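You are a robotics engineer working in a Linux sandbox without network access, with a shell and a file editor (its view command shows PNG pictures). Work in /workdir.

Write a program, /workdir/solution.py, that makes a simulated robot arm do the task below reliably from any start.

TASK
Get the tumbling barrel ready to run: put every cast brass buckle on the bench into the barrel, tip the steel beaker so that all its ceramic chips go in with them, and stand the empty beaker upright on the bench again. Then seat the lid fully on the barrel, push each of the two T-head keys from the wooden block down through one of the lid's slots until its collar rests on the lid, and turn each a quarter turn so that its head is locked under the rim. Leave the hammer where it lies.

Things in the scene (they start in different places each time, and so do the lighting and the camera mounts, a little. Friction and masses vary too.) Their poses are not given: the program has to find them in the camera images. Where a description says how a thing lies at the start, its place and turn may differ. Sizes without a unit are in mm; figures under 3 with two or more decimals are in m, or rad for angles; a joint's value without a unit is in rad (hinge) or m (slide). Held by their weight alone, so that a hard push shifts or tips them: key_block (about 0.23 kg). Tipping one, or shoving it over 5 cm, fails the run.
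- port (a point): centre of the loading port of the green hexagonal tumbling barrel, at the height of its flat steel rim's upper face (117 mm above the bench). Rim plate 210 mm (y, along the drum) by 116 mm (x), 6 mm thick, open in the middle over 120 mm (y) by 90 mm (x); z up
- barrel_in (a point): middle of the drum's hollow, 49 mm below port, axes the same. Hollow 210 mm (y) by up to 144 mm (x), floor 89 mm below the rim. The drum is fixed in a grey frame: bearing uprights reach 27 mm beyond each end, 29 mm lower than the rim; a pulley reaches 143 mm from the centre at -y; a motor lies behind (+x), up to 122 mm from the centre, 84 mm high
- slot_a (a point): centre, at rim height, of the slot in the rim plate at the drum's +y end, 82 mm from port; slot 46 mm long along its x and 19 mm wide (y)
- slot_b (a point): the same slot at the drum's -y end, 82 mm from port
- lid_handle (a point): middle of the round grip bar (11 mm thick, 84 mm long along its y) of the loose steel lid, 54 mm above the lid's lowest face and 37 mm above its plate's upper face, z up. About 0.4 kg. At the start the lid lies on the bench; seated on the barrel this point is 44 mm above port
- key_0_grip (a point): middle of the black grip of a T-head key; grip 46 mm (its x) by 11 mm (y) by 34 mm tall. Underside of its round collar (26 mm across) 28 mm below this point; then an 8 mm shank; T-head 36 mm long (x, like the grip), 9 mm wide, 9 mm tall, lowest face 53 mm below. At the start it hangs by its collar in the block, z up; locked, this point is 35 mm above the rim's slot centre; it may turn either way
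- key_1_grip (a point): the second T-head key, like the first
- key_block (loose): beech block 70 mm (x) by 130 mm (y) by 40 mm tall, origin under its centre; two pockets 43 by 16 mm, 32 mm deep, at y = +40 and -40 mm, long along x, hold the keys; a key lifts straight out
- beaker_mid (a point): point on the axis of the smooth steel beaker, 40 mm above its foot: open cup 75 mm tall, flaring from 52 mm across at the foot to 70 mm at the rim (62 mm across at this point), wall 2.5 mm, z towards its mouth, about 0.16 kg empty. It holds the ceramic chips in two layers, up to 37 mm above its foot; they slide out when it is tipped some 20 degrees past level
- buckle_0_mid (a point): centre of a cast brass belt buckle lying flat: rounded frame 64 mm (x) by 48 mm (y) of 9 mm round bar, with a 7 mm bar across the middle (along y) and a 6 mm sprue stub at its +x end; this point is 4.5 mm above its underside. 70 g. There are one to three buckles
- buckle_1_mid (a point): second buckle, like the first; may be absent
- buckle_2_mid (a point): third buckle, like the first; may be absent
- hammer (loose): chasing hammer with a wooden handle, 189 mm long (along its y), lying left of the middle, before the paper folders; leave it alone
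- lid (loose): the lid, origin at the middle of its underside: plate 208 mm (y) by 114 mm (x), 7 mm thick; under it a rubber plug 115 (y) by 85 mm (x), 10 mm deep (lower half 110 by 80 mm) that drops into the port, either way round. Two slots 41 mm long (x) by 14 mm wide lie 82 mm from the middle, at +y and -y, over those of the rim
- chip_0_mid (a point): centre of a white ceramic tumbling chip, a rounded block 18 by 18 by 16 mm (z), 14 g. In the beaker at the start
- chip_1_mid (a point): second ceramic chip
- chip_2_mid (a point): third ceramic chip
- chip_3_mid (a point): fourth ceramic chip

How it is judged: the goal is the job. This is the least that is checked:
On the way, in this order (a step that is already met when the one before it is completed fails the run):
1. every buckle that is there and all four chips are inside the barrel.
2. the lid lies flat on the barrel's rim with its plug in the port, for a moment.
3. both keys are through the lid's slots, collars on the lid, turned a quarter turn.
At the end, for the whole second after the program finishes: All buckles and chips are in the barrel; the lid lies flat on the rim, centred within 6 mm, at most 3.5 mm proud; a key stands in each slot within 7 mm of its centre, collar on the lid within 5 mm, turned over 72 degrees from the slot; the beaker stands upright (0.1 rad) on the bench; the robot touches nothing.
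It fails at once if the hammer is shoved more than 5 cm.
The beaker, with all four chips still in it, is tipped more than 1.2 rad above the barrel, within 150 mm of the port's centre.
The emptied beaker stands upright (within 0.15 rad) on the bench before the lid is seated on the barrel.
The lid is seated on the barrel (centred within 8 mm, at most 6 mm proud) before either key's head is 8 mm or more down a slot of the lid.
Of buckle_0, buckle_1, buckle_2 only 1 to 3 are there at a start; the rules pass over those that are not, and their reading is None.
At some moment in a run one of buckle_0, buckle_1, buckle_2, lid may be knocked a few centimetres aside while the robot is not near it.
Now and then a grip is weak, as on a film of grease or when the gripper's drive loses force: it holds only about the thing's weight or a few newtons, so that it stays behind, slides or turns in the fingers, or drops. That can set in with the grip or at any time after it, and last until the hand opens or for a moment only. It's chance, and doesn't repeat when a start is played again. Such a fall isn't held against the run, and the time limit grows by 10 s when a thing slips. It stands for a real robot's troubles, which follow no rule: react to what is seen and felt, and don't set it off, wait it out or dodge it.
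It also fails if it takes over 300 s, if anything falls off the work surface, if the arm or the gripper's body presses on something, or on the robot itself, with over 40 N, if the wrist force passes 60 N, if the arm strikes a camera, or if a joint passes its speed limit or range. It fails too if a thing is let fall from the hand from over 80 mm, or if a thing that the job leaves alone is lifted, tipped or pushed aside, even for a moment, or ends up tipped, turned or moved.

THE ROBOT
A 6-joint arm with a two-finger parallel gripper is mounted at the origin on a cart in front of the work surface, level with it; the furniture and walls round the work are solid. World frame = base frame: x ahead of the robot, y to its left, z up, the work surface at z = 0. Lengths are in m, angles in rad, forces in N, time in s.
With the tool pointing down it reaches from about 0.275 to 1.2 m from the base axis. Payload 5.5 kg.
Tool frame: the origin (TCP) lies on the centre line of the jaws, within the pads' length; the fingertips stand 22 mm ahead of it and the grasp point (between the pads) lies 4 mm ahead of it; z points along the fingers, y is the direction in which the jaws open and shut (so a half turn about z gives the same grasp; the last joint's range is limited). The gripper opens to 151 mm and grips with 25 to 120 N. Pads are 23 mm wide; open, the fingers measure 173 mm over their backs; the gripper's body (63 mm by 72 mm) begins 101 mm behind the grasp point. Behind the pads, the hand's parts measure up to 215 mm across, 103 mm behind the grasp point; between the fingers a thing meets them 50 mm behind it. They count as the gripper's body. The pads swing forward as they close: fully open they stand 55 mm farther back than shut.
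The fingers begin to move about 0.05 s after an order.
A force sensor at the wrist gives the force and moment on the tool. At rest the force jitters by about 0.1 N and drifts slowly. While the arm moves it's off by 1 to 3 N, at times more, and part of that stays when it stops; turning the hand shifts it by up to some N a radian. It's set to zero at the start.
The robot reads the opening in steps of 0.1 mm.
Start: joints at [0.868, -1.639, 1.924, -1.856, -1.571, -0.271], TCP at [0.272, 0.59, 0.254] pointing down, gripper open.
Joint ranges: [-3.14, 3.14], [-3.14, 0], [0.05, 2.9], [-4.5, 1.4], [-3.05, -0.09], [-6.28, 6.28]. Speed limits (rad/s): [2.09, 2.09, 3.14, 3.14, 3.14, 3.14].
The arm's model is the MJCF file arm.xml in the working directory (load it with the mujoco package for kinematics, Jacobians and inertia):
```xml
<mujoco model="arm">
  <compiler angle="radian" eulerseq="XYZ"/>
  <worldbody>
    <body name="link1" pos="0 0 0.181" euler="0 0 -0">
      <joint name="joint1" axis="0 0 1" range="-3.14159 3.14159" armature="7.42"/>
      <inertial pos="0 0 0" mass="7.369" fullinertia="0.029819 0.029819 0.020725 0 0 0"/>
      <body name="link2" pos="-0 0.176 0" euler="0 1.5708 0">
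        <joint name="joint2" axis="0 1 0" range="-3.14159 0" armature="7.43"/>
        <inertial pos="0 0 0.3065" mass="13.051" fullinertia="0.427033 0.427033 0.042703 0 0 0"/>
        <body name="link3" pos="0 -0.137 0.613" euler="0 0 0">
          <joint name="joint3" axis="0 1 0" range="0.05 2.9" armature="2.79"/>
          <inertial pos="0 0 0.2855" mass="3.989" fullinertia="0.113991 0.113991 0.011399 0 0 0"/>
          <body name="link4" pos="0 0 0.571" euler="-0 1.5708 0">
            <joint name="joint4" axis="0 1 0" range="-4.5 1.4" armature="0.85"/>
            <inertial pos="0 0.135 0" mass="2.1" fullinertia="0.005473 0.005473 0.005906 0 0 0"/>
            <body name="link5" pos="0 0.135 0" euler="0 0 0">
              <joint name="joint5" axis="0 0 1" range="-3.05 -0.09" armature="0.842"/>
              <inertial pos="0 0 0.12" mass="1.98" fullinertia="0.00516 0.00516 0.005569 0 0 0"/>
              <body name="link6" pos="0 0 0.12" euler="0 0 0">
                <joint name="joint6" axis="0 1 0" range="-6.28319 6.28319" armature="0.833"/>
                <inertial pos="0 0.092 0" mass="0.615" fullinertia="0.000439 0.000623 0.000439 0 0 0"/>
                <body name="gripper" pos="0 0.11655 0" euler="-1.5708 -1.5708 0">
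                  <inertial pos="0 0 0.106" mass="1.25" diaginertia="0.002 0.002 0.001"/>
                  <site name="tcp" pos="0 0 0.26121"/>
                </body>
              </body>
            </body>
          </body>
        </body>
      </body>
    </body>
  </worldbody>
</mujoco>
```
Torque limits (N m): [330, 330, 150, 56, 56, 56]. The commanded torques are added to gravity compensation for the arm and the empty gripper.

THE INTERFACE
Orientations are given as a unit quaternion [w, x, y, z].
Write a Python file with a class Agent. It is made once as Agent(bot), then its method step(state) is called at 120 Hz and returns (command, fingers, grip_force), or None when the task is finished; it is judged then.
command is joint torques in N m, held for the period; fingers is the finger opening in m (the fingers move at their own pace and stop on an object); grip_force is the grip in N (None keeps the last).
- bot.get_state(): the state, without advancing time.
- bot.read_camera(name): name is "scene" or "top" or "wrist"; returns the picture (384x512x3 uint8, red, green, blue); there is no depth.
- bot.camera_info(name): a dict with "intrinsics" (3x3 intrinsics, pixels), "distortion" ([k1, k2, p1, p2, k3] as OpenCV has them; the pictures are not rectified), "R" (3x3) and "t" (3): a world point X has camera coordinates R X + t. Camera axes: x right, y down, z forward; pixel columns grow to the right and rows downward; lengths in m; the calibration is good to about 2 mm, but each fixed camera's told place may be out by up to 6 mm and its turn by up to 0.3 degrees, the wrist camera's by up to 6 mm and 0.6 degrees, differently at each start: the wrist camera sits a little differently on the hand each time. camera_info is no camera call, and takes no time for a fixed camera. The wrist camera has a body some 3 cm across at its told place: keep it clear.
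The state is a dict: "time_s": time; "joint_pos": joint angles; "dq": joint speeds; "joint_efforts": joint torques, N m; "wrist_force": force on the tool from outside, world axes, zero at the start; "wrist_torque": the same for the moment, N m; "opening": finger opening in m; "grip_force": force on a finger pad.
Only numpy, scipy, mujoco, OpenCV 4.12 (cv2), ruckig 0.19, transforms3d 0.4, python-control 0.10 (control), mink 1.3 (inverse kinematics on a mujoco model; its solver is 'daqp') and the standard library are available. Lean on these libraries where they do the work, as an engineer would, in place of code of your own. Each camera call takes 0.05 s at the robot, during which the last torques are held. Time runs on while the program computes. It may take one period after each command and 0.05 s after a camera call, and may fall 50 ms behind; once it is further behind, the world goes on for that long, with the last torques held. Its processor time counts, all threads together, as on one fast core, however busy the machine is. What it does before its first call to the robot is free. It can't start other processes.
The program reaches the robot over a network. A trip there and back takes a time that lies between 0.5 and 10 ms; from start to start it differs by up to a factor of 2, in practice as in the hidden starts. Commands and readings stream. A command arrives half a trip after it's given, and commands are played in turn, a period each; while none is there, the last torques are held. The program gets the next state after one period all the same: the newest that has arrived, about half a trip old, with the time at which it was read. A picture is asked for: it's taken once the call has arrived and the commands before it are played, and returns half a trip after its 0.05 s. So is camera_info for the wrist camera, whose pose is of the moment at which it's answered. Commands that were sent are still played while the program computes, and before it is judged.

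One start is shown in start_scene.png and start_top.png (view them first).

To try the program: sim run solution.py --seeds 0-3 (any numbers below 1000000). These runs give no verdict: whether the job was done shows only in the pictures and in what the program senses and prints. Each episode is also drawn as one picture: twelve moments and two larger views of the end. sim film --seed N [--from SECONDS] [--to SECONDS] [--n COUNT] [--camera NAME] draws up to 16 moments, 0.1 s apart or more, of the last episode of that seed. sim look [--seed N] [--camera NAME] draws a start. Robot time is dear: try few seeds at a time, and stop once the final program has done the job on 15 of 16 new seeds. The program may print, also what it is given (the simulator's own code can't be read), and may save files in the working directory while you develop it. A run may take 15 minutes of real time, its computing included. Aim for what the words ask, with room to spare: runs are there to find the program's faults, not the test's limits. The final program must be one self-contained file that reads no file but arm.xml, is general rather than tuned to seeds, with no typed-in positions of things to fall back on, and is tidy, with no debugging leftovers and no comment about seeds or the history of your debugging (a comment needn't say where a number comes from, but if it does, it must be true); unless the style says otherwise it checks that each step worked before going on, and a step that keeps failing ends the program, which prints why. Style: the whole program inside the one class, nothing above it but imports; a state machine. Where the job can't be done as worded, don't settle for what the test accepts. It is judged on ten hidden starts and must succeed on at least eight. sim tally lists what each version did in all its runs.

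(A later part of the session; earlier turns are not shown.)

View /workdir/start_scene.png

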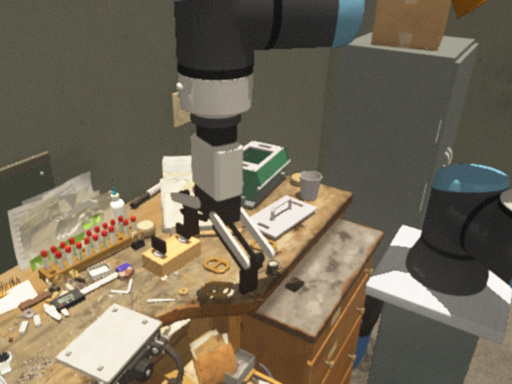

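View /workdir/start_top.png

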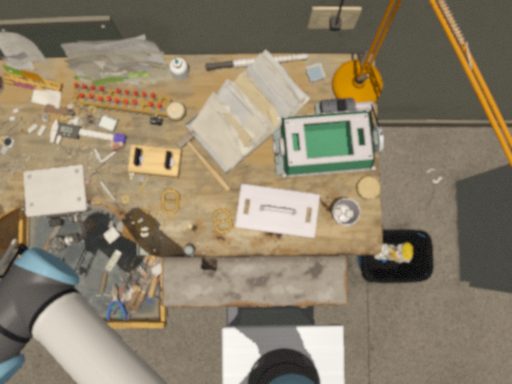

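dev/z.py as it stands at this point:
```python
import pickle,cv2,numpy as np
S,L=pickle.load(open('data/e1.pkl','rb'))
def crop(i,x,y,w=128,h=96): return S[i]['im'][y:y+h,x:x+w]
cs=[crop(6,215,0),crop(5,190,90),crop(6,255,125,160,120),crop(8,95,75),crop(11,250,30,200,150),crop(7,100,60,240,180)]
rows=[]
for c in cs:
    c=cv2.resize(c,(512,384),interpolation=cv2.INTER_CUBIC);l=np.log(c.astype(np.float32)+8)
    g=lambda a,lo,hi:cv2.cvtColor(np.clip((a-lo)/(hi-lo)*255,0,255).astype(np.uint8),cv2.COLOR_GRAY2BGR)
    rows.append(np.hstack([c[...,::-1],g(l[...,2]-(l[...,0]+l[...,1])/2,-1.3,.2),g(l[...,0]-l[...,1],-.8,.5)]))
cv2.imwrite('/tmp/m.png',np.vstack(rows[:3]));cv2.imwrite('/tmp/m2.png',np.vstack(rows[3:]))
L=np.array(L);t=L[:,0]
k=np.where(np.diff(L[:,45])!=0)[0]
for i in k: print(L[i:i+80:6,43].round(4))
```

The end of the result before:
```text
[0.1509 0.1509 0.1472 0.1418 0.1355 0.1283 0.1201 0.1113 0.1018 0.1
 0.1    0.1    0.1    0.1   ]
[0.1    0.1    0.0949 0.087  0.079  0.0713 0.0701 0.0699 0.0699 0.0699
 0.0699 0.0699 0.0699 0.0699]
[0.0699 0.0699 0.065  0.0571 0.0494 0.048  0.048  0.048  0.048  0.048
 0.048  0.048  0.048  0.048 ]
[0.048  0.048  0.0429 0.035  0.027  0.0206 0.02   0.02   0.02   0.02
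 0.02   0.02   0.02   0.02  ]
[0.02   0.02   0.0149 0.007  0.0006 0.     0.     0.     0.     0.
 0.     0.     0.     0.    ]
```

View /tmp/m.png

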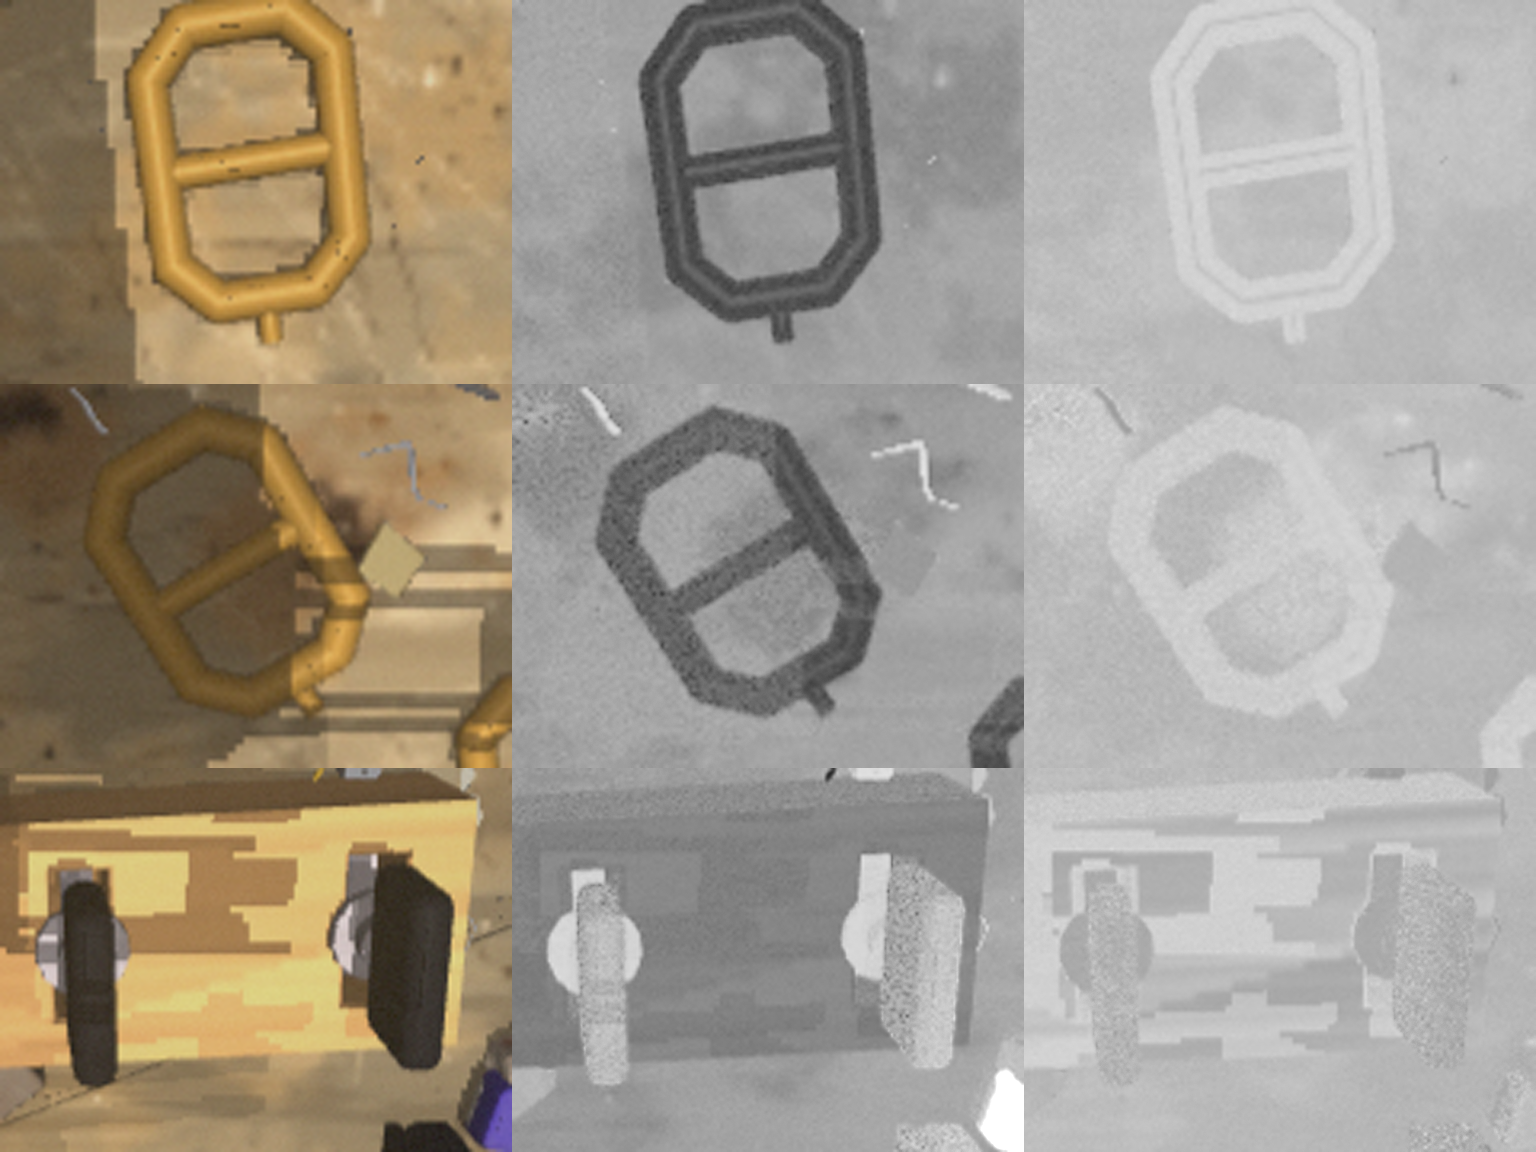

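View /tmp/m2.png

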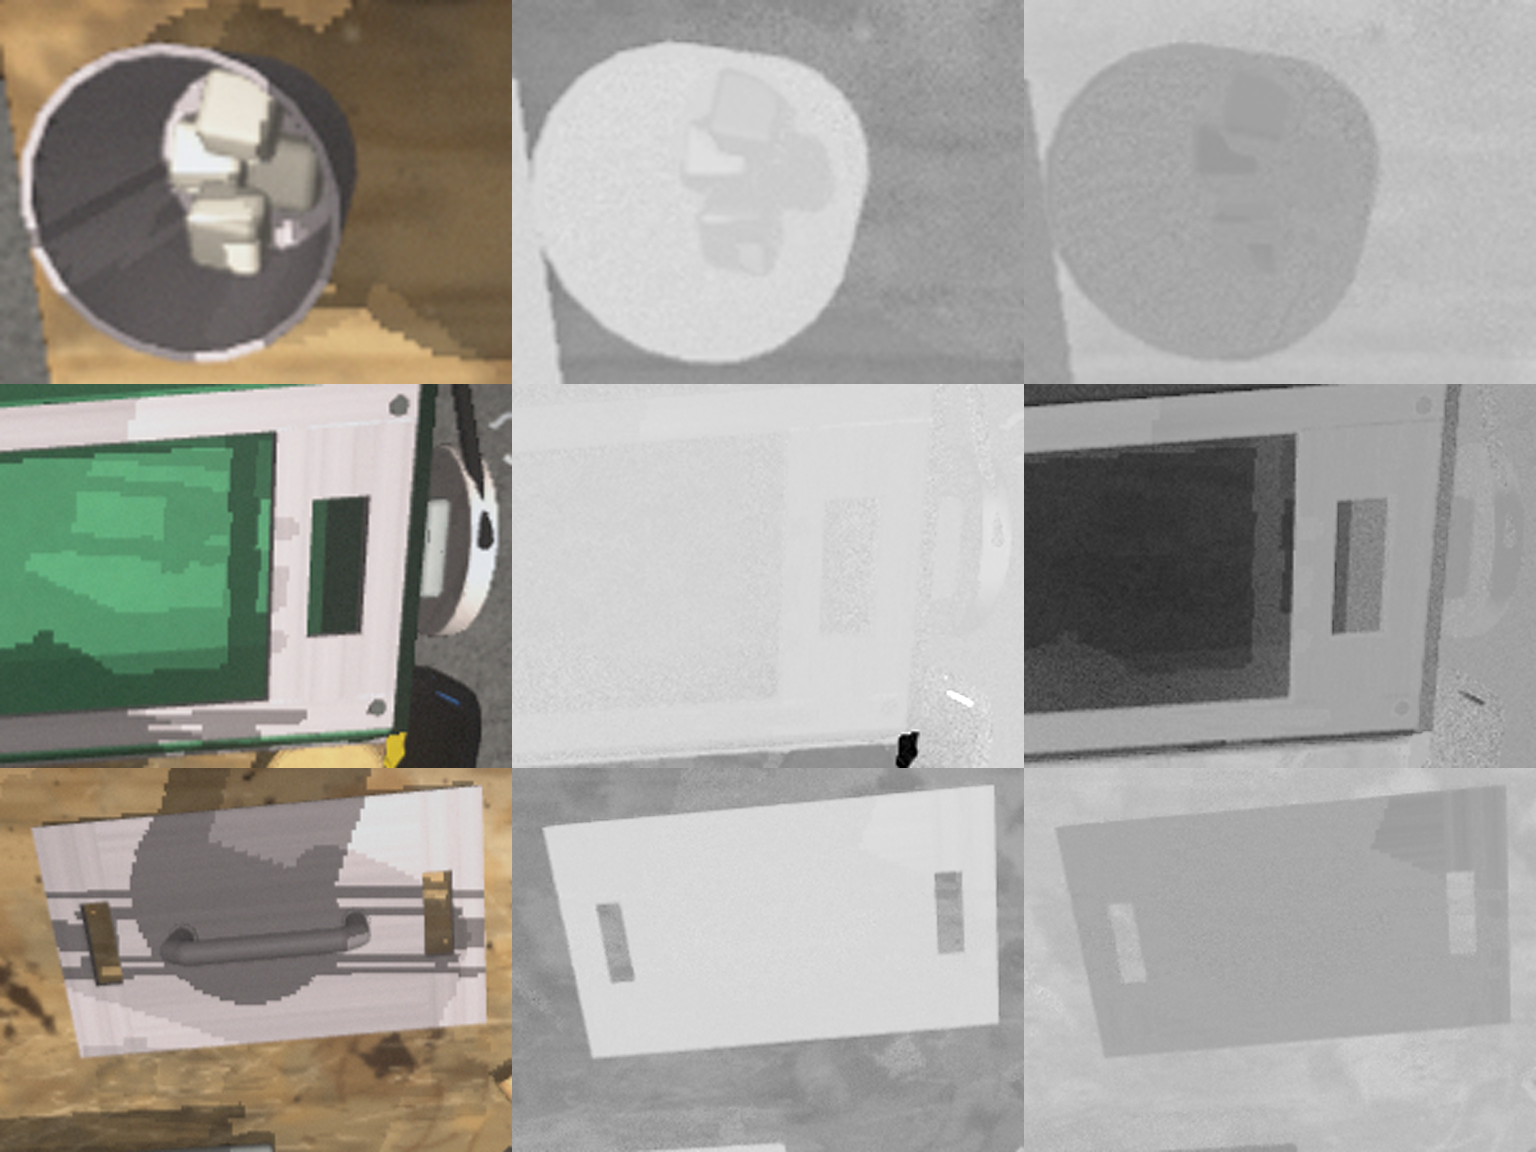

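```bash
cd /workdir; cat > dev/vis.py <<'E'
from types import SimpleNamespace
import cv2, mujoco, numpy as np
from scipy.optimize import least_squares
from scipy.spatial.transform import Rotation
class V:
    AREA = (0.28, 0.80, -0.30, 0.52)
    @staticmethod
    def frame(pose):
        T = np.eye(4)
        T[:3, :3] = Rotation.from_euler("ZYX", pose[3:]).as_matrix()
        T[:3, 3] = pose[:3]
        return T
    @staticmethod
    def apply(T, points):
        return points @ T[:3, :3].T + T[:3, 3]
    @staticmethod
    def box(dx, dy, x=0.0, y=0.0, cut=0.0):
        a, b = dx / 2, dy / 2
        half = [(a, cut - b), (a, b - cut), (a - cut, b), (cut - a, b)] if cut else [(a, -b), (a, b)]
        return np.vstack([half, np.negative(half)]) + (x, y)
    @staticmethod
    def outline(polygon, profile, step=4.0, hole=False, skip=1.5):
        polygon = polygon[::-1] if hole else polygon
        points, tangents = [], []
        for a, b in zip(polygon, np.roll(polygon, -1, 0)):
            length = np.linalg.norm(b - a)
            t = (b - a) / length
            n = max(1, round((length - 2 * skip) / step))
            for s in skip + (np.arange(n) + 0.5) / n * (length - 2 * skip):
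                points.append([[*(a + s * t + inset * np.array([-t[1], t[0]])), z] for inset, z in profile])
                tangents.append([*t, 0.0])
        return np.array(points) / 1000, np.array(tangents)
    def build_models(self):
        box, outline = self.box, self.outline
        def model(feature, contrast, turn, *parts):
            return SimpleNamespace(feature=feature, contrast=contrast, turn=turn, points=np.concatenate([p for p, _ in parts]),
                                   tangents=np.concatenate([t for _, t in parts]))
        rim, plate, bar = [(0, 0), (0, -6)], [(0, 7), (0, 0)], [(0, 0)]
        grip = [(3 - 3 * np.cos(a), np.sign(a) * 14 + 3 * np.sin(a)) for a in (0.8, 0.4, 0.01, -0.01, -0.4, -0.8)]
        ring = np.linspace(0, 2 * np.pi, 48, endpoint=False)
        window = np.array([(3.5, -15), (16.5, -15), (23, -8.5), (23, 8.5), (16.5, 15), (3.5, 15)])
        self.models = dict(
            barrel=model("grey", .15, np.pi, outline(box(116, 210), rim), outline(box(90, 120), rim, hole=True),
                         *[outline(box(46, 19, y=y), rim, hole=True) for y in (-82, 82)]),
            lid=model("grey", .15, np.pi, outline(box(114, 208), plate), *[outline(box(41, 14, y=y), plate, 3, True) for y in (-82, 82)]),
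            beaker=model("grey", .15, 0, outline(35 * np.c_[np.cos(ring), np.sin(ring)], [(0, 75), (9, 0)])),
            buckle=model("vivid", .15, np.pi, outline(box(64, 48, cut=11.5), bar, 3), outline(window, bar, 3, True), outline(-window, bar, 3, True)),
            key=model("dark", .3, np.pi, outline(box(46, 11), grip, 1.5, skip=3)),
            keys=model("dark", .5, np.pi, *[outline(box(46, 14, y=y), bar, 2) for y in (-40, 40)]))
    def make_view(self, image, info, hand=None, rows=384):
        log = np.log(image.astype(np.float32) + 8)
        r,g,b = cv2.split(log)
        high = cv2.max(cv2.max(r,g),b); low=cv2.min(cv2.min(r,g),b)
        T = np.eye(4); T[:3, :3], T[:3, 3] = info["R"], info["t"]
        return SimpleNamespace(K=np.array(info["intrinsics"]), dist=np.array(info["distortion"]), hand=hand, told=T, rows=rows,im=image,
                               grey=low - high, vivid=high - low, dark=-high)
    def camera(self, view, mount=None):
        if view.hand is None: return view.told
        return np.linalg.inv(view.hand @ (self.mount if mount is None else mount))
    def pixels(self, view, points):
        c=self.apply(self.camera(view),points.reshape(-1,3))
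        return cv2.projectPoints(c, np.zeros(3), np.zeros(3), view.K, view.dist)[0].reshape(*points.shape[:-1], 2)
    def search(self, name, view, z, area=None, cell=0.002, count=4):
        model = self.models[name]
        x0, x1, y0, y1 = area or self.AREA
        T = self.camera(view)
        plane = T[:3] @ np.array([[cell, 0, x0], [0, cell, y0], [0, 0, z+model.points[0,0,2]], [0, 0, 1]])
        u, v = cv2.initUndistortRectifyMap(view.K, view.dist, np.linalg.inv(plane), np.eye(3), (int((x1 - x0) / cell), int((y1 - y0) / cell)), cv2.CV_32FC1)
        flat = cv2.GaussianBlur(cv2.remap(cv2.blur(getattr(view, model.feature),(2,2)), u+.5, v+.5, cv2.INTER_LINEAR, borderMode=cv2.BORDER_REPLICATE), (0, 0), 1.0)
        gx, gy = cv2.Sobel(flat, -1, 1, 0, scale=1 / 8), cv2.Sobel(flat, -1, 0, 1, scale=1 / 8)
        weight = ((u > 0) & (u < 511) & (v > 0) & (v < view.rows)) / (np.hypot(gx, gy) + model.contrast / 4)
        gx, gy = np.float32(gx * weight), np.float32(gy * weight)
        radius = int(np.linalg.norm(model.points[..., :2], axis=-1).max() / cell) + 2
        best, yaws = np.full(flat.shape, -1.0), np.zeros(flat.shape)
        for yaw in np.arange(0, model.turn + 1e-6, 2.0 / radius) - np.pi / 2:
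            R = self.frame([0, 0, 0, yaw, 0, 0])[:2, :2]
            col, row = (np.rint(model.points[:, 0, :2] @ R.T / cell).astype(int) + radius).T
            tx, ty = R @ model.tangents[:, :2].T / len(col)
            kernel = np.zeros((2, 2 * radius + 1, 2 * radius + 1), np.float32)
            np.add.at(kernel, (slice(None), row, col), [-ty, tx])
            score = sum(cv2.filter2D(g, -1, k, borderType=cv2.BORDER_CONSTANT) for g, k in zip((gx, gy), kernel))
            yaws[score > best] = yaw
            best = np.maximum(best, score)
            yield
        found = []
        for _ in range(count):
            _, score, _, (col, row) = cv2.minMaxLoc(best)
            found.append((score, np.array([x0 + col * cell, y0 + row * cell, z, yaws[row, col], 0, 0])))
            cv2.circle(best, (col, row), int(0.03 / cell), -1.0, -1)
        return found
    def edges(self, model, pose, view, reach):
        T = self.frame(pose)
        world = self.apply(T, model.points)
        px = self.pixels(view, world)
        along = self.pixels(view, world[:, 0] + 1e-3 * model.tangents @ T[:3, :3].T) - px[:, 0]
        normal = along[:, ::-1] * (-1, 1) / np.linalg.norm(along, axis=1, keepdims=True)
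        pick = np.arange(len(px)), np.einsum("nkc,nc->nk", px, normal).argmax(1)
        px, points = px[pick], model.points[pick]
        offsets = np.arange(-reach - 1, reach + 1.01, 0.5)
        grid = np.float32(px[:, None] + offsets[:, None] * normal[:, None])
        side=np.float32(normal[:,None,::-1]*(1,-1))
        profile = sum(cv2.remap(getattr(view, model.feature), grid+k*side, None, cv2.INTER_LINEAR) for k in (-1,0,1))/3
        drop = profile[:, :-4] - profile[:, 4:]
        offsets = offsets[2:-2]
        peak = np.clip((drop * (1 - 0.3 * (offsets / reach) ** 2)).argmax(1), 2, len(offsets) - 3)
        near = peak[:, None] + np.arange(-2, 3)
        w = np.take_along_axis(drop, near, 1)
        strength=w[:,2]
        w = np.maximum(w - 0.5 * w.max(1, keepdims=True), 1e-9)
        shift = (w * offsets[near]).sum(1) / w.sum(1)
        seen = ((px > 3) & (px < (508, view.rows - 3))).all(1)
        good = seen & (strength > model.contrast)
        hits = (px + shift[:, None] * normal)[good]
        if len(hits):
            hits = cv2.undistortPoints(hits[:, None], view.K, view.dist)[:, 0]
        return SimpleNamespace(view=view, points=points[good], hits=hits, normal=normal[good], seen=seen.sum(),px=px,raw=(px + shift[:, None] * normal)[good])
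    def fit(self, name, pose, views, free=(0, 1, 3), reaches=(12, 6, 3, 3), calibrate=False):
        model, pose, free = self.models[name], np.array(pose, float), list(free)
        def unpack(x):
            moved = pose.copy()
            moved[free] += x[:len(free)]
            return moved, self.mount @ self.frame(x[len(free):]) if calibrate else self.mount
        def residuals(x):
            moved, mount = unpack(x)
            T, out = self.frame(moved), []
            for e in found:
                c = self.apply(self.camera(e.view, mount) @ T, e.points)
                out.append(((c[:, :2] / c[:, 2:] - e.hits) * e.normal).sum(1) * e.view.K[0, 0])
            return np.concatenate(out + [x * 20])
        for reach in reaches:
            found = [self.edges(model, pose, view, reach) for view in views]
            yield
            x = np.zeros(len(free) + 6 * calibrate)
            result = least_squares(residuals, x, loss="cauchy", f_scale=reach / 5, x_scale="jac", max_nfev=8)
            pose, self.mount = unpack(result.x)
            yield
        self.dbg=found,result
        return pose, np.sum(abs(result.fun[:-len(x)]) < 1.2) / max(sum(e.seen for e in found), len(model.points) / 2)
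E
cat > dev/t1.py <<'E'
import sys,pickle,time;sys.path.insert(0,'dev')
from vis import *
np.set_printoptions(precision=4,suppress=True,linewidth=150)
cv2.setNumThreads(1)
S,L=pickle.load(open('data/e1.pkl','rb'))
m=mujoco.MjModel.from_xml_path('arm.xml');d=mujoco.MjData(m)
def fk(q):
    d.qpos[:]=q;mujoco.mj_kinematics(m,d);T=np.eye(4);T[:3,3]=d.site_xpos[0];T[:3,:3]=d.site_xmat[0].reshape(3,3);return T
def run(g):
    t0=time.process_time();mx=0
    while 1:
        t=time.process_time()
        try:next(g)
        except StopIteration as e: print('   [%.0f ms, max %.0f]'%((time.process_time()-t0)*1e3,mx*1e3),end=' ');return e.value
        mx=max(mx,time.process_time()-t)
A=V();A.build_models()
W=[A.make_view(s['im'],s['c'],fk(s['q']) if s['n']=='wrist' else None,232 if s['n']=='wrist' else 384) for s in S]
for i in [2,5,9,14]: print((np.linalg.inv(W[i].hand)@np.linalg.inv(W[i].told))[:3].ravel())
A.mount=m0=np.linalg.inv(W[2].hand)@np.linalg.inv(W[2].told)
c={}
for n,z in [('barrel',.117),('lid',.01),('beaker',0),('keys',.068),('buckle',.0045)]:
    r=run(A.search(n,W[0],z));c[n]=r;print(n,[(round(s,2),p[[0,1,3]]) for s,p in r])
b=c['barrel'][0][1]
for i in range(9,13): print(run(A.fit('barrel',b,[W[i]],reaches=(20,10,5,3))))
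b,s=run(A.fit('barrel',b,W[9:13],reaches=(20,10,5,3,3),calibrate=True));print(b,s,A.dbg[1].fun.std(),np.median(abs(A.dbg[1].fun)))
D=np.linalg.inv(m0)@A.mount;print(D[:3,3],np.degrees(Rotation.from_matrix(D[:3,:3]).as_rotvec()))
for i in range(9,14): print(run(A.fit('barrel',b,[W[i]],free=(0,1,2,3))))
for i in [4,7,8,11,12,13]: print(i,run(A.fit('lid',c['lid'][0][1],[W[i]])))
print(run(A.fit('lid',c['lid'][0][1],[W[i] for i in [4,7,8,11,12,13]],free=range(6))))
for i in [8,10,12]: print(i,run(A.fit('beaker',c['beaker'][0][1],[W[i]],free=(0,1))))
for y in (-.04,.04):
  k=c['keys'][0][1].copy();k[:3]=A.apply(A.frame(k),np.array([0,y,0]))
  for i in [3,6,18]: print('key',i,run(A.fit('key',k,[W[i]])))
for i in [3,4,5,18]:
    r=run(A.search('buckle',W[i],.0045,count=5));print(i,[round(s,2) for s,p in r])
    for s,p in r: print(run(A.fit('buckle',p,[W[i]],reaches=(4,3))))
for i in [1]+list(range(4,15)):
    w=A.make_view(cv2.imread(f'pics/look_{i}.png')[...,::-1],S[0]['c'])
    print(i,[(n,[round(s,2) for s,p in r],r[0][1][:2]) for n,z in [('barrel',.117),('lid',.01),('beaker',0),('keys',.068)] for r in [run(A.search(n,w,z,count=2))]])
E
python dev/t1.py
```

```text
[ 0.0001 -0.931  -0.365   0.0994  1.      0.0004 -0.0007  0.0127  0.0008 -0.365   0.931  -0.2008]
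[ 0.0001 -0.9311 -0.3649  0.0995  1.      0.0003 -0.0006  0.0126  0.0007 -0.3649  0.9311 -0.201 ]
[ 0.     -0.9311 -0.3647  0.0995  1.      0.0003 -0.0007  0.0126  0.0008 -0.3647  0.9311 -0.201 ]
[-0.0001 -0.9311 -0.3648  0.0995  1.      0.0002 -0.0008  0.0125  0.0008 -0.3648  0.9311 -0.2009]
   [821 ms, max 17] barrel [(0.51, array([ 0.614 , -0.112 ,  0.0685])), (0.36, array([ 0.612 , -0.08  ,  0.0685])), (0.3, array([ 0.616 , -0.142 ,  0.0358])), (0.28, array([ 0.582 , -0.082 ,  0.0358]))]
   [779 ms, max 11] lid [(0.64, array([0.426 , 0.018 , 0.0959])), (0.33, array([0.422 , 0.048 , 0.0959])), (0.32, array([ 0.428 , -0.012 ,  0.0959])), (0.31, array([ 0.642 , -0.154 , -1.5041]))]
   [14 ms, max 13] beaker [(0.69, array([ 0.374 , -0.2   , -1.5708])), (0.43, array([ 0.668 ,  0.458 , -1.5708])), (0.4, array([ 0.696 , -0.12  , -1.5708])), (0.33, array([ 0.7   , -0.16  , -1.5708]))]
   [325 ms, max 10] keys [(0.63, array([0.578 , 0.326 , 0.0588])), (0.33, array([0.572 , 0.406 , 0.1329])), (0.32, array([ 0.342 , -0.278 , -1.4967])), (0.3, array([ 0.71  , -0.146 ,  0.0588]))]
   [323 ms, max 12] buckle [(0.64, array([0.408 , 0.364 , 0.6514])), (0.62, array([0.466 , 0.286 , 0.0959])), (0.58, array([0.412 , 0.21  , 0.5403])), (0.36, array([0.768 , 0.394 , 1.5403]))]
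   [17 ms, max 5] (array([ 0.6231, -0.1146,  0.117 ,  0.068 ,  0.    ,  0.    ]), np.float64(0.726775956284153))
   [16 ms, max 3] (array([ 0.6202, -0.1142,  0.117 ,  0.0653,  0.    ,  0.    ]), np.float64(0.7032967032967034))
   [17 ms, max 4] (array([ 0.6223, -0.1126,  0.117 ,  0.067 ,  0.    ,  0.    ]), np.float64(0.5590062111801242))
   [15 ms, max 3] (array([ 0.6241, -0.113 ,  0.117 ,  0.0667,  0.    ,  0.    ]), np.float64(0.5))
   [79 ms, max 13] [ 0.6232 -0.1138  0.117   0.0735  0.      0.    ] 0.8471794871794872 0.37219216008874867 0.3099615066284388
[ 0.0012  0.0038 -0.0046] [ 0.4991  0.0983 -0.2554]
   [12 ms, max 2] (array([ 0.6235, -0.1141,  0.1174,  0.074 ,  0.    ,  0.    ]), np.float64(0.8864864864864865))
   [11 ms, max 2] (array([ 0.623 , -0.1138,  0.1173,  0.0716,  0.    ,  0.    ]), np.float64(0.8516483516483516))
   [15 ms, max 3] (array([ 0.6234, -0.1135,  0.1177,  0.0725,  0.    ,  0.    ]), np.float64(0.8478260869565217))
   [14 ms, max 3] (array([ 0.6231, -0.1139,  0.1169,  0.0734,  0.    ,  0.    ]), np.float64(0.8556338028169014))
   [11 ms, max 2] (array([ 0.6244, -0.1137,  0.119 ,  0.0669,  0.    ,  0.    ]), np.float64(0.40993788819875776))
   [10 ms, max 3] 4 (array([0.4341, 0.0155, 0.01  , 0.0941, 0.    , 0.    ]), np.float64(0.8584070796460177))
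   [11 ms, max 3] 7 (array([0.4313, 0.0153, 0.01  , 0.0944, 0.    , 0.    ]), np.float64(1.0))
   [11 ms, max 3] 8 (array([0.4296, 0.0154, 0.01  , 0.0942, 0.    , 0.    ]), np.float64(0.9867256637168141))
   [11 ms, max 2] 11 (array([0.4318, 0.0145, 0.01  , 0.0936, 0.    , 0.    ]), np.float64(0.6283185840707964))
   [11 ms, max 3] 12 (array([0.4313, 0.0133, 0.01  , 0.0922, 0.    , 0.    ]), np.float64(1.0))
   [11 ms, max 3] 13 (array([0.4331, 0.0135, 0.01  , 0.0939, 0.    , 0.    ]), np.float64(1.0))
   [56 ms, max 10] (array([0.4312, 0.0152, 0.0094, 0.0904, 0.0082, 0.0049]), np.float64(0.7160356347438753))
   [8 ms, max 3] 8 (array([ 0.3823, -0.2052,  0.    , -1.5708,  0.    ,  0.    ]), np.float64(0.9166666666666666))
   [8 ms, max 2] 10 (array([ 0.3819, -0.2068,  0.    , -1.5708,  0.    ,  0.    ]), np.float64(0.5))
   [8 ms, max 2] 12 (array([ 0.3827, -0.2076,  0.    , -1.5708,  0.    ,  0.    ]), np.float64(0.6785714285714286))
   [9 ms, max 3] key 3 (array([0.5862, 0.2895, 0.068 , 0.0617, 0.    , 0.    ]), np.float64(0.95))
   [10 ms, max 3] key 6 (array([0.5865, 0.2876, 0.068 , 0.0604, 0.    , 0.    ]), np.float64(0.9333333333333333))
   [10 ms, max 3] key 18 (array([0.5867, 0.2875, 0.068 , 0.0562, 0.    , 0.    ]), np.float64(1.0))
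   [10 ms, max 3] key 3 (array([0.5809, 0.369 , 0.068 , 0.0564, 0.    , 0.    ]), np.float64(0.9))
   [11 ms, max 2] key 6 (array([0.5801, 0.367 , 0.068 , 0.059 , 0.    , 0.    ]), np.float64(0.9166666666666666))
   [11 ms, max 2] key 18 (array([0.5816, 0.3669, 0.068 , 0.0572, 0.    , 0.    ]), np.float64(1.0))
   [311 ms, max 13] 3 [0.78, 0.76, 0.72, 0.33, 0.31]
   [6 ms, max 3] (array([0.4106, 0.3625, 0.0045, 0.7354, 0.    , 0.    ]), np.float64(0.9711538461538461))
   [6 ms, max 3] (array([0.4712, 0.286 , 0.0045, 0.1577, 0.    , 0.    ]), np.float64(0.9903846153846154))
   [5 ms, max 2] (array([0.4178, 0.2088, 0.0045, 0.5468, 0.    , 0.    ]), np.float64(0.9903846153846154))
   [6 ms, max 3] (array([0.4438, 0.2819, 0.0045, 0.1337, 0.    , 0.    ]), np.float64(0.375))
   [6 ms, max 3] (array([0.3019, 0.3486, 0.0045, 1.584 , 0.    , 0.    ]), np.float64(0.28846153846153844))
   [310 ms, max 13] 4 [0.79, 0.77, 0.74, 0.31, 0.3]
   [6 ms, max 3] (array([0.4106, 0.3621, 0.0045, 0.7349, 0.    , 0.    ]), np.float64(0.96))
   [5 ms, max 3] (array([0.4712, 0.2854, 0.0045, 0.1539, 0.    , 0.    ]), np.float64(0.9903846153846154))
   [4 ms, max 1] (array([0.418 , 0.2079, 0.0045, 0.5441, 0.    , 0.    ]), np.float64(0.9903846153846154))
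   [6 ms, max 3] (array([0.4251, 0.3849, 0.0045, 1.1593, 0.    , 0.    ]), np.float64(0.20192307692307693))
   [6 ms, max 3] (array([0.4433, 0.2813, 0.0045, 0.1377, 0.    , 0.    ]), np.float64(0.27884615384615385))
   [306 ms, max 13] 5 [0.79, 0.75, 0.74, 0.3, 0.3]
   [6 ms, max 3] (array([0.4104, 0.3619, 0.0045, 0.7346, 0.    , 0.    ]), np.float64(0.9423076923076923))
   [5 ms, max 3] (array([0.4708, 0.2854, 0.0045, 0.1556, 0.    , 0.    ]), np.float64(0.9903846153846154))
   [5 ms, max 2] (array([0.4176, 0.208 , 0.0045, 0.5444, 0.    , 0.    ]), np.float64(0.9807692307692307))
   [6 ms, max 3] (array([0.4245, 0.3857, 0.0045, 1.1917, 0.    , 0.    ]), np.float64(0.19230769230769232))
   [6 ms, max 3] (array([0.4984, 0.2889, 0.0045, 0.1036, 0.    , 0.    ]), np.float64(0.417910447761194))
   [305 ms, max 13] 18 [0.77, 0.73, 0.72, 0.38, 0.37]
   [6 ms, max 3] (array([0.4121, 0.3601, 0.0045, 0.7329, 0.    , 0.    ]), np.float64(0.9903846153846154))
   [5 ms, max 2] (array([0.4191, 0.2062, 0.0045, 0.5469, 0.    , 0.    ]), np.float64(0.9903846153846154))
   [5 ms, max 2] (array([0.4725, 0.2835, 0.0045, 0.1516, 0.    , 0.    ]), np.float64(0.9903846153846154))
   [6 ms, max 3] (array([0.7584, 0.4336, 0.0045, 1.4755, 0.    , 0.    ]), np.float64(0.4142857142857143))
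   [6 ms, max 3] (array([ 0.7836,  0.3809,  0.0045, -1.4491,  0.    ,  0.    ]), np.float64(0.41346153846153844))
   [747 ms, max 11]    [728 ms, max 9]    [13 ms, max 12]    [308 ms, max 9] 1 [('barrel', [0.5, 0.33], array([ 0.634, -0.09 ])), ('lid', [0.64, 0.34], array([0.476, 0.02 ])), ('beaker', [0.67, 0.4], array([ 0.43 , -0.166])), ('keys', [0.63, 0.34], array([0.602, 0.352]))]
   [762 ms, max 10]    [738 ms, max 10]    [13 ms, max 13]    [303 ms, max 9] 4 [('barrel', [0.46, 0.32], array([ 0.624, -0.134])), ('lid', [0.61, 0.34], array([0.464, 0.012])), ('beaker', [0.66, 0.4], array([ 0.408, -0.2  ])), ('keys', [0.57, 0.36], array([0.574, 0.334]))]
   [750 ms, max 11]    [768 ms, max 10]    [13 ms, max 13]    [343 ms, max 10] 5 [('barrel', [0.44, 0.31], array([ 0.638, -0.12 ])), ('lid', [0.61, 0.33], array([ 0.462, -0.006])), ('beaker', [0.64, 0.39], array([ 0.42, -0.19])), ('keys', [0.6, 0.38], array([0.614, 0.318]))]
   [829 ms, max 11]    [768 ms, max 10]    [13 ms, max 12]    [316 ms, max 9] 6 [('barrel', [0.51, 0.36], array([ 0.614, -0.112])), ('lid', [0.64, 0.33], array([0.426, 0.018])), ('beaker', [0.69, 0.43], array([ 0.374, -0.2  ])), ('keys', [0.63, 0.36], array([0.578, 0.326]))]
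   [745 ms, max 10]    [740 ms, max 10]    [12 ms, max 12]    [320 ms, max 9] 7 [('barrel', [0.52, 0.35], array([ 0.612, -0.108])), ('lid', [0.65, 0.38], array([0.454, 0.012])), ('beaker', [0.7, 0.4], array([ 0.422, -0.148])), ('keys', [0.57, 0.38], array([0.612, 0.332]))]
   [748 ms, max 10]    [736 ms, max 10]    [13 ms, max 13]    [331 ms, max 9] 8 [('barrel', [0.47, 0.32], array([ 0.622, -0.118])), ('lid', [0.6, 0.33], array([0.464, 0.016])), ('beaker', [0.64, 0.39], array([ 0.426, -0.2  ])), ('keys', [0.56, 0.33], array([0.606, 0.296]))]
   [783 ms, max 11]    [748 ms, max 10]    [12 ms, max 12]    [312 ms, max 9] 9 [('barrel', [0.49, 0.34], array([ 0.644, -0.108])), ('lid', [0.57, 0.32], array([0.462, 0.106])), ('beaker', [0.66, 0.41], array([ 0.434, -0.142])), ('keys', [0.63, 0.38], array([0.62 , 0.346]))]
   [789 ms, max 10]    [759 ms, max 9]    [13 ms, max 12]    [311 ms, max 10] 10 [('barrel', [0.51, 0.33], array([ 0.614, -0.096])), ('lid', [0.66, 0.34], array([0.442, 0.004])), ('beaker', [0.71, 0.42], array([ 0.41 , -0.186])), ('keys', [0.6, 0.37], array([0.524, 0.344]))]
   [759 ms, max 10]    [719 ms, max 10]    [13 ms, max 13]    [304 ms, max 9] 11 [('barrel', [0.49, 0.33], array([ 0.622, -0.13 ])), ('lid', [0.64, 0.33], array([ 0.456, -0.018])), ('beaker', [0.66, 0.4], array([ 0.402, -0.226])), ('keys', [0.62, 0.34], array([0.594, 0.308]))]
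   [728 ms, max 10]    [709 ms, max 9]    [12 ms, max 12]    [306 ms, max 9] 12 [('barrel', [0.47, 0.31], array([ 0.618, -0.08 ])), ('lid', [0.61, 0.33], array([0.466, 0.03 ])), ('beaker', [0.67, 0.41], array([ 0.414, -0.186])), ('keys', [0.54, 0.3], array([0.584, 0.364]))]
   [741 ms, max 10]    [715 ms, max 10]    [12 ms, max 12]    [299 ms, max 9] 13 [('barrel', [0.5, 0.33], array([ 0.6  , -0.144])), ('lid', [0.6, 0.31], array([ 0.422, -0.004])), ('beaker', [0.57, 0.43], array([ 0.402, -0.228])), ('keys', [0.62, 0.35], array([0.592, 0.322]))]
   [720 ms, max 10]    [710 ms, max 10]    [13 ms, max 12]    [302 ms, max 9] 14 [('barrel', [0.53, 0.36], array([ 0.604, -0.122])), ('lid', [0.62, 0.33], array([0.438, 0.006])), ('beaker', [0.66, 0.42], array([ 0.406, -0.192])), ('keys', [0.61, 0.35], array([0.584, 0.33 ]))]
```

```bash
cd /workdir; python - <<'E'
src=open('dev/t1.py').read().split("c={}")[0]
open('dev/h.py','w').write(src)
E
cat > dev/t2.py <<'E'
exec(open('dev/h.py').read())
import matplotlib.pyplot as P
objs=[('barrel',[.6232,-.1138,.117,.067,0,0],[9,10,11,12]),('lid',[.4313,.0153,.01,.094,0,0],[4,7,8,11,12,13]),('buckle',[0.4106, 0.3625, 0.0045, 0.7354,0,0],[3,4,5,18]),('buckle',[0.4712, 0.286 , 0.0045, 0.1577,0,0],[3,4,5,6,18]),('buckle',[0.4178, 0.2088, 0.0045, 0.5468,0,0],[3,4,5,7,18])]
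def bundle(objs,bias,intr):
  A.mount=m0
  E=[]
  for k,(n,p,vs) in enumerate(objs):
    for i in vs:
        q,_=run(A.fit(n,p,[W[i]],free=(0,1,2,3)));E.append((k,A.edges(A.models[n],q,W[i],3)))
  def res(x,cat=True):
    M=m0@A.frame(x[:6]);o=[]
    for k,e in E:
        p=np.array(objs[k][1]);p[[0,1,3]]+=x[10+4*k:13+4*k]
        c=A.apply(A.camera(e.view,M)@A.frame(p),e.points);u=c[:,:2]/c[:,2:]
        u=u*(1+intr*(x[6]+x[7]*(u**2).sum(1,keepdims=True)))+intr*x[8:10]
        o.append(((u-e.hits)*e.normal).sum(1)*379+bias*x[13+4*k])
    return np.concatenate(o+[x*.1]) if cat else o
  r=least_squares(res,np.zeros(10+4*len(objs)),loss='cauchy',f_scale=.5,x_scale='jac')
  print('\n',bias,intr,r.x[:10],r.x[10:].reshape(-1,4),np.median(abs(r.fun)));return E,res(r.x,False)
import io,contextlib
def run(g):
    try:
        while 1:next(g)
    except StopIteration as e:return e.value
for o in (objs[:1],objs[:2],objs):
  for b,i in [(0,0),(1,0),(1,1)]: E,R=bundle(o,b,i)
E,R=bundle(objs,0,0)
f,a=P.subplots(3,3,figsize=(21,12))
for (k,e),r,ax in zip(E,R,a.ravel()):
    ax.imshow(e.view.im[:260]);ax.scatter(*e.raw.T,c=r,cmap='bwr',vmin=-1.5,vmax=1.5,s=14)
P.tight_layout();P.savefig('/tmp/p.png')
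E
python dev/t2.py
```

View /tmp/p.png

```text
[ 0.0001 -0.931  -0.365   0.0994  1.      0.0004 -0.0007  0.0127  0.0008 -0.365   0.931  -0.2008]
[ 0.0001 -0.9311 -0.3649  0.0995  1.      0.0003 -0.0006  0.0126  0.0007 -0.3649  0.9311 -0.201 ]
[ 0.     -0.9311 -0.3647  0.0995  1.      0.0003 -0.0007  0.0126  0.0008 -0.3647  0.9311 -0.201 ]
[-0.0001 -0.9311 -0.3648  0.0995  1.      0.0002 -0.0008  0.0125  0.0008 -0.3648  0.9311 -0.2009]

 0 0 [-0.0393  0.1833  0.0659 -3.0251  0.0431 -0.737   0.      0.     -0.     -0.    ] [[-0.1003  0.0941  3.0193  0.    ]] 0.2961719795133665

 1 0 [-0.0689  0.1698  0.0606 -2.6986  0.1678 -0.7017  0.     -0.     -0.     -0.    ] [[-0.0803  0.1071  2.6706  0.2779]] 0.17660559130925318

 1 1 [ 0.0331  0.1895  0.0485  2.6016 -0.1988 -0.7038  0.0522  0.005  -0.0029  0.022 ] [[-0.1215  0.0521 -2.5685  0.2879]] 0.1641673899761474

 0 0 [ 0.0012  0.0019 -0.0045  0.0068  0.0008  0.0027 -0.     -0.     -0.      0.    ] [[-0.0006 -0.0006 -0.0052 -0.    ]
 [ 0.0004  0.0004 -0.011   0.    ]] 0.19666104428090145

 1 0 [ 0.0011  0.0021 -0.0046  0.0067  0.001   0.0032  0.      0.     -0.     -0.    ] [[-0.0006 -0.0005 -0.0052  0.2852]
 [ 0.0004  0.0004 -0.0108  0.1282]] 0.12394407845112798

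 1 1 [ 0.001   0.0021 -0.0049  0.0066  0.0002  0.0029  0.0011 -0.0023 -0.0012  0.0004] [[-0.0006 -0.0005 -0.0051  0.283 ]
 [ 0.0004  0.0004 -0.0108  0.1228]] 0.12323213740213117

 0 0 [ 0.0012  0.0021 -0.0046  0.0066  0.0007  0.0031  0.      0.     -0.      0.    ] [[-0.0006 -0.0005 -0.005   0.    ]
 [ 0.0004  0.0004 -0.0108 -0.    ]
 [ 0.0017 -0.0003 -0.0109 -0.    ]
 [ 0.0007 -0.001  -0.0144  0.    ]
 [-0.0001 -0.0005 -0.0131  0.    ]] 0.2341030418682156

 1 0 [ 0.0011  0.0021 -0.0045  0.0065  0.001   0.0033  0.      0.      0.     -0.    ] [[-0.0006 -0.0005 -0.0051  0.2868]
 [ 0.0004  0.0003 -0.0106  0.1132]
 [ 0.0016 -0.0003 -0.0126 -0.241 ]
 [ 0.0007 -0.001  -0.0132 -0.2895]
 [-0.0001 -0.0005 -0.0135 -0.2413]] 0.1237117010485616

 1 1 [ 0.0011  0.0021 -0.0045  0.0064  0.0005  0.0041  0.0005 -0.0014 -0.0006 -0.0008] [[-0.0006 -0.0005 -0.0049  0.2875]
 [ 0.0004  0.0003 -0.0106  0.1114]
 [ 0.0016 -0.0003 -0.0124 -0.2375]
 [ 0.0007 -0.001  -0.0131 -0.2887]
 [-0.0001 -0.0005 -0.0134 -0.2413]] 0.1237365126727489

 0 0 [ 0.0012  0.0021 -0.0046  0.0066  0.0007  0.0031  0.      0.     -0.      0.    ] [[-0.0006 -0.0005 -0.005   0.    ]
 [ 0.0004  0.0004 -0.0108 -0.    ]
 [ 0.0017 -0.0003 -0.0109 -0.    ]
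 [ 0.0007 -0.001  -0.0144  0.    ]
 [-0.0001 -0.0005 -0.0131  0.    ]] 0.2341030418682156
```

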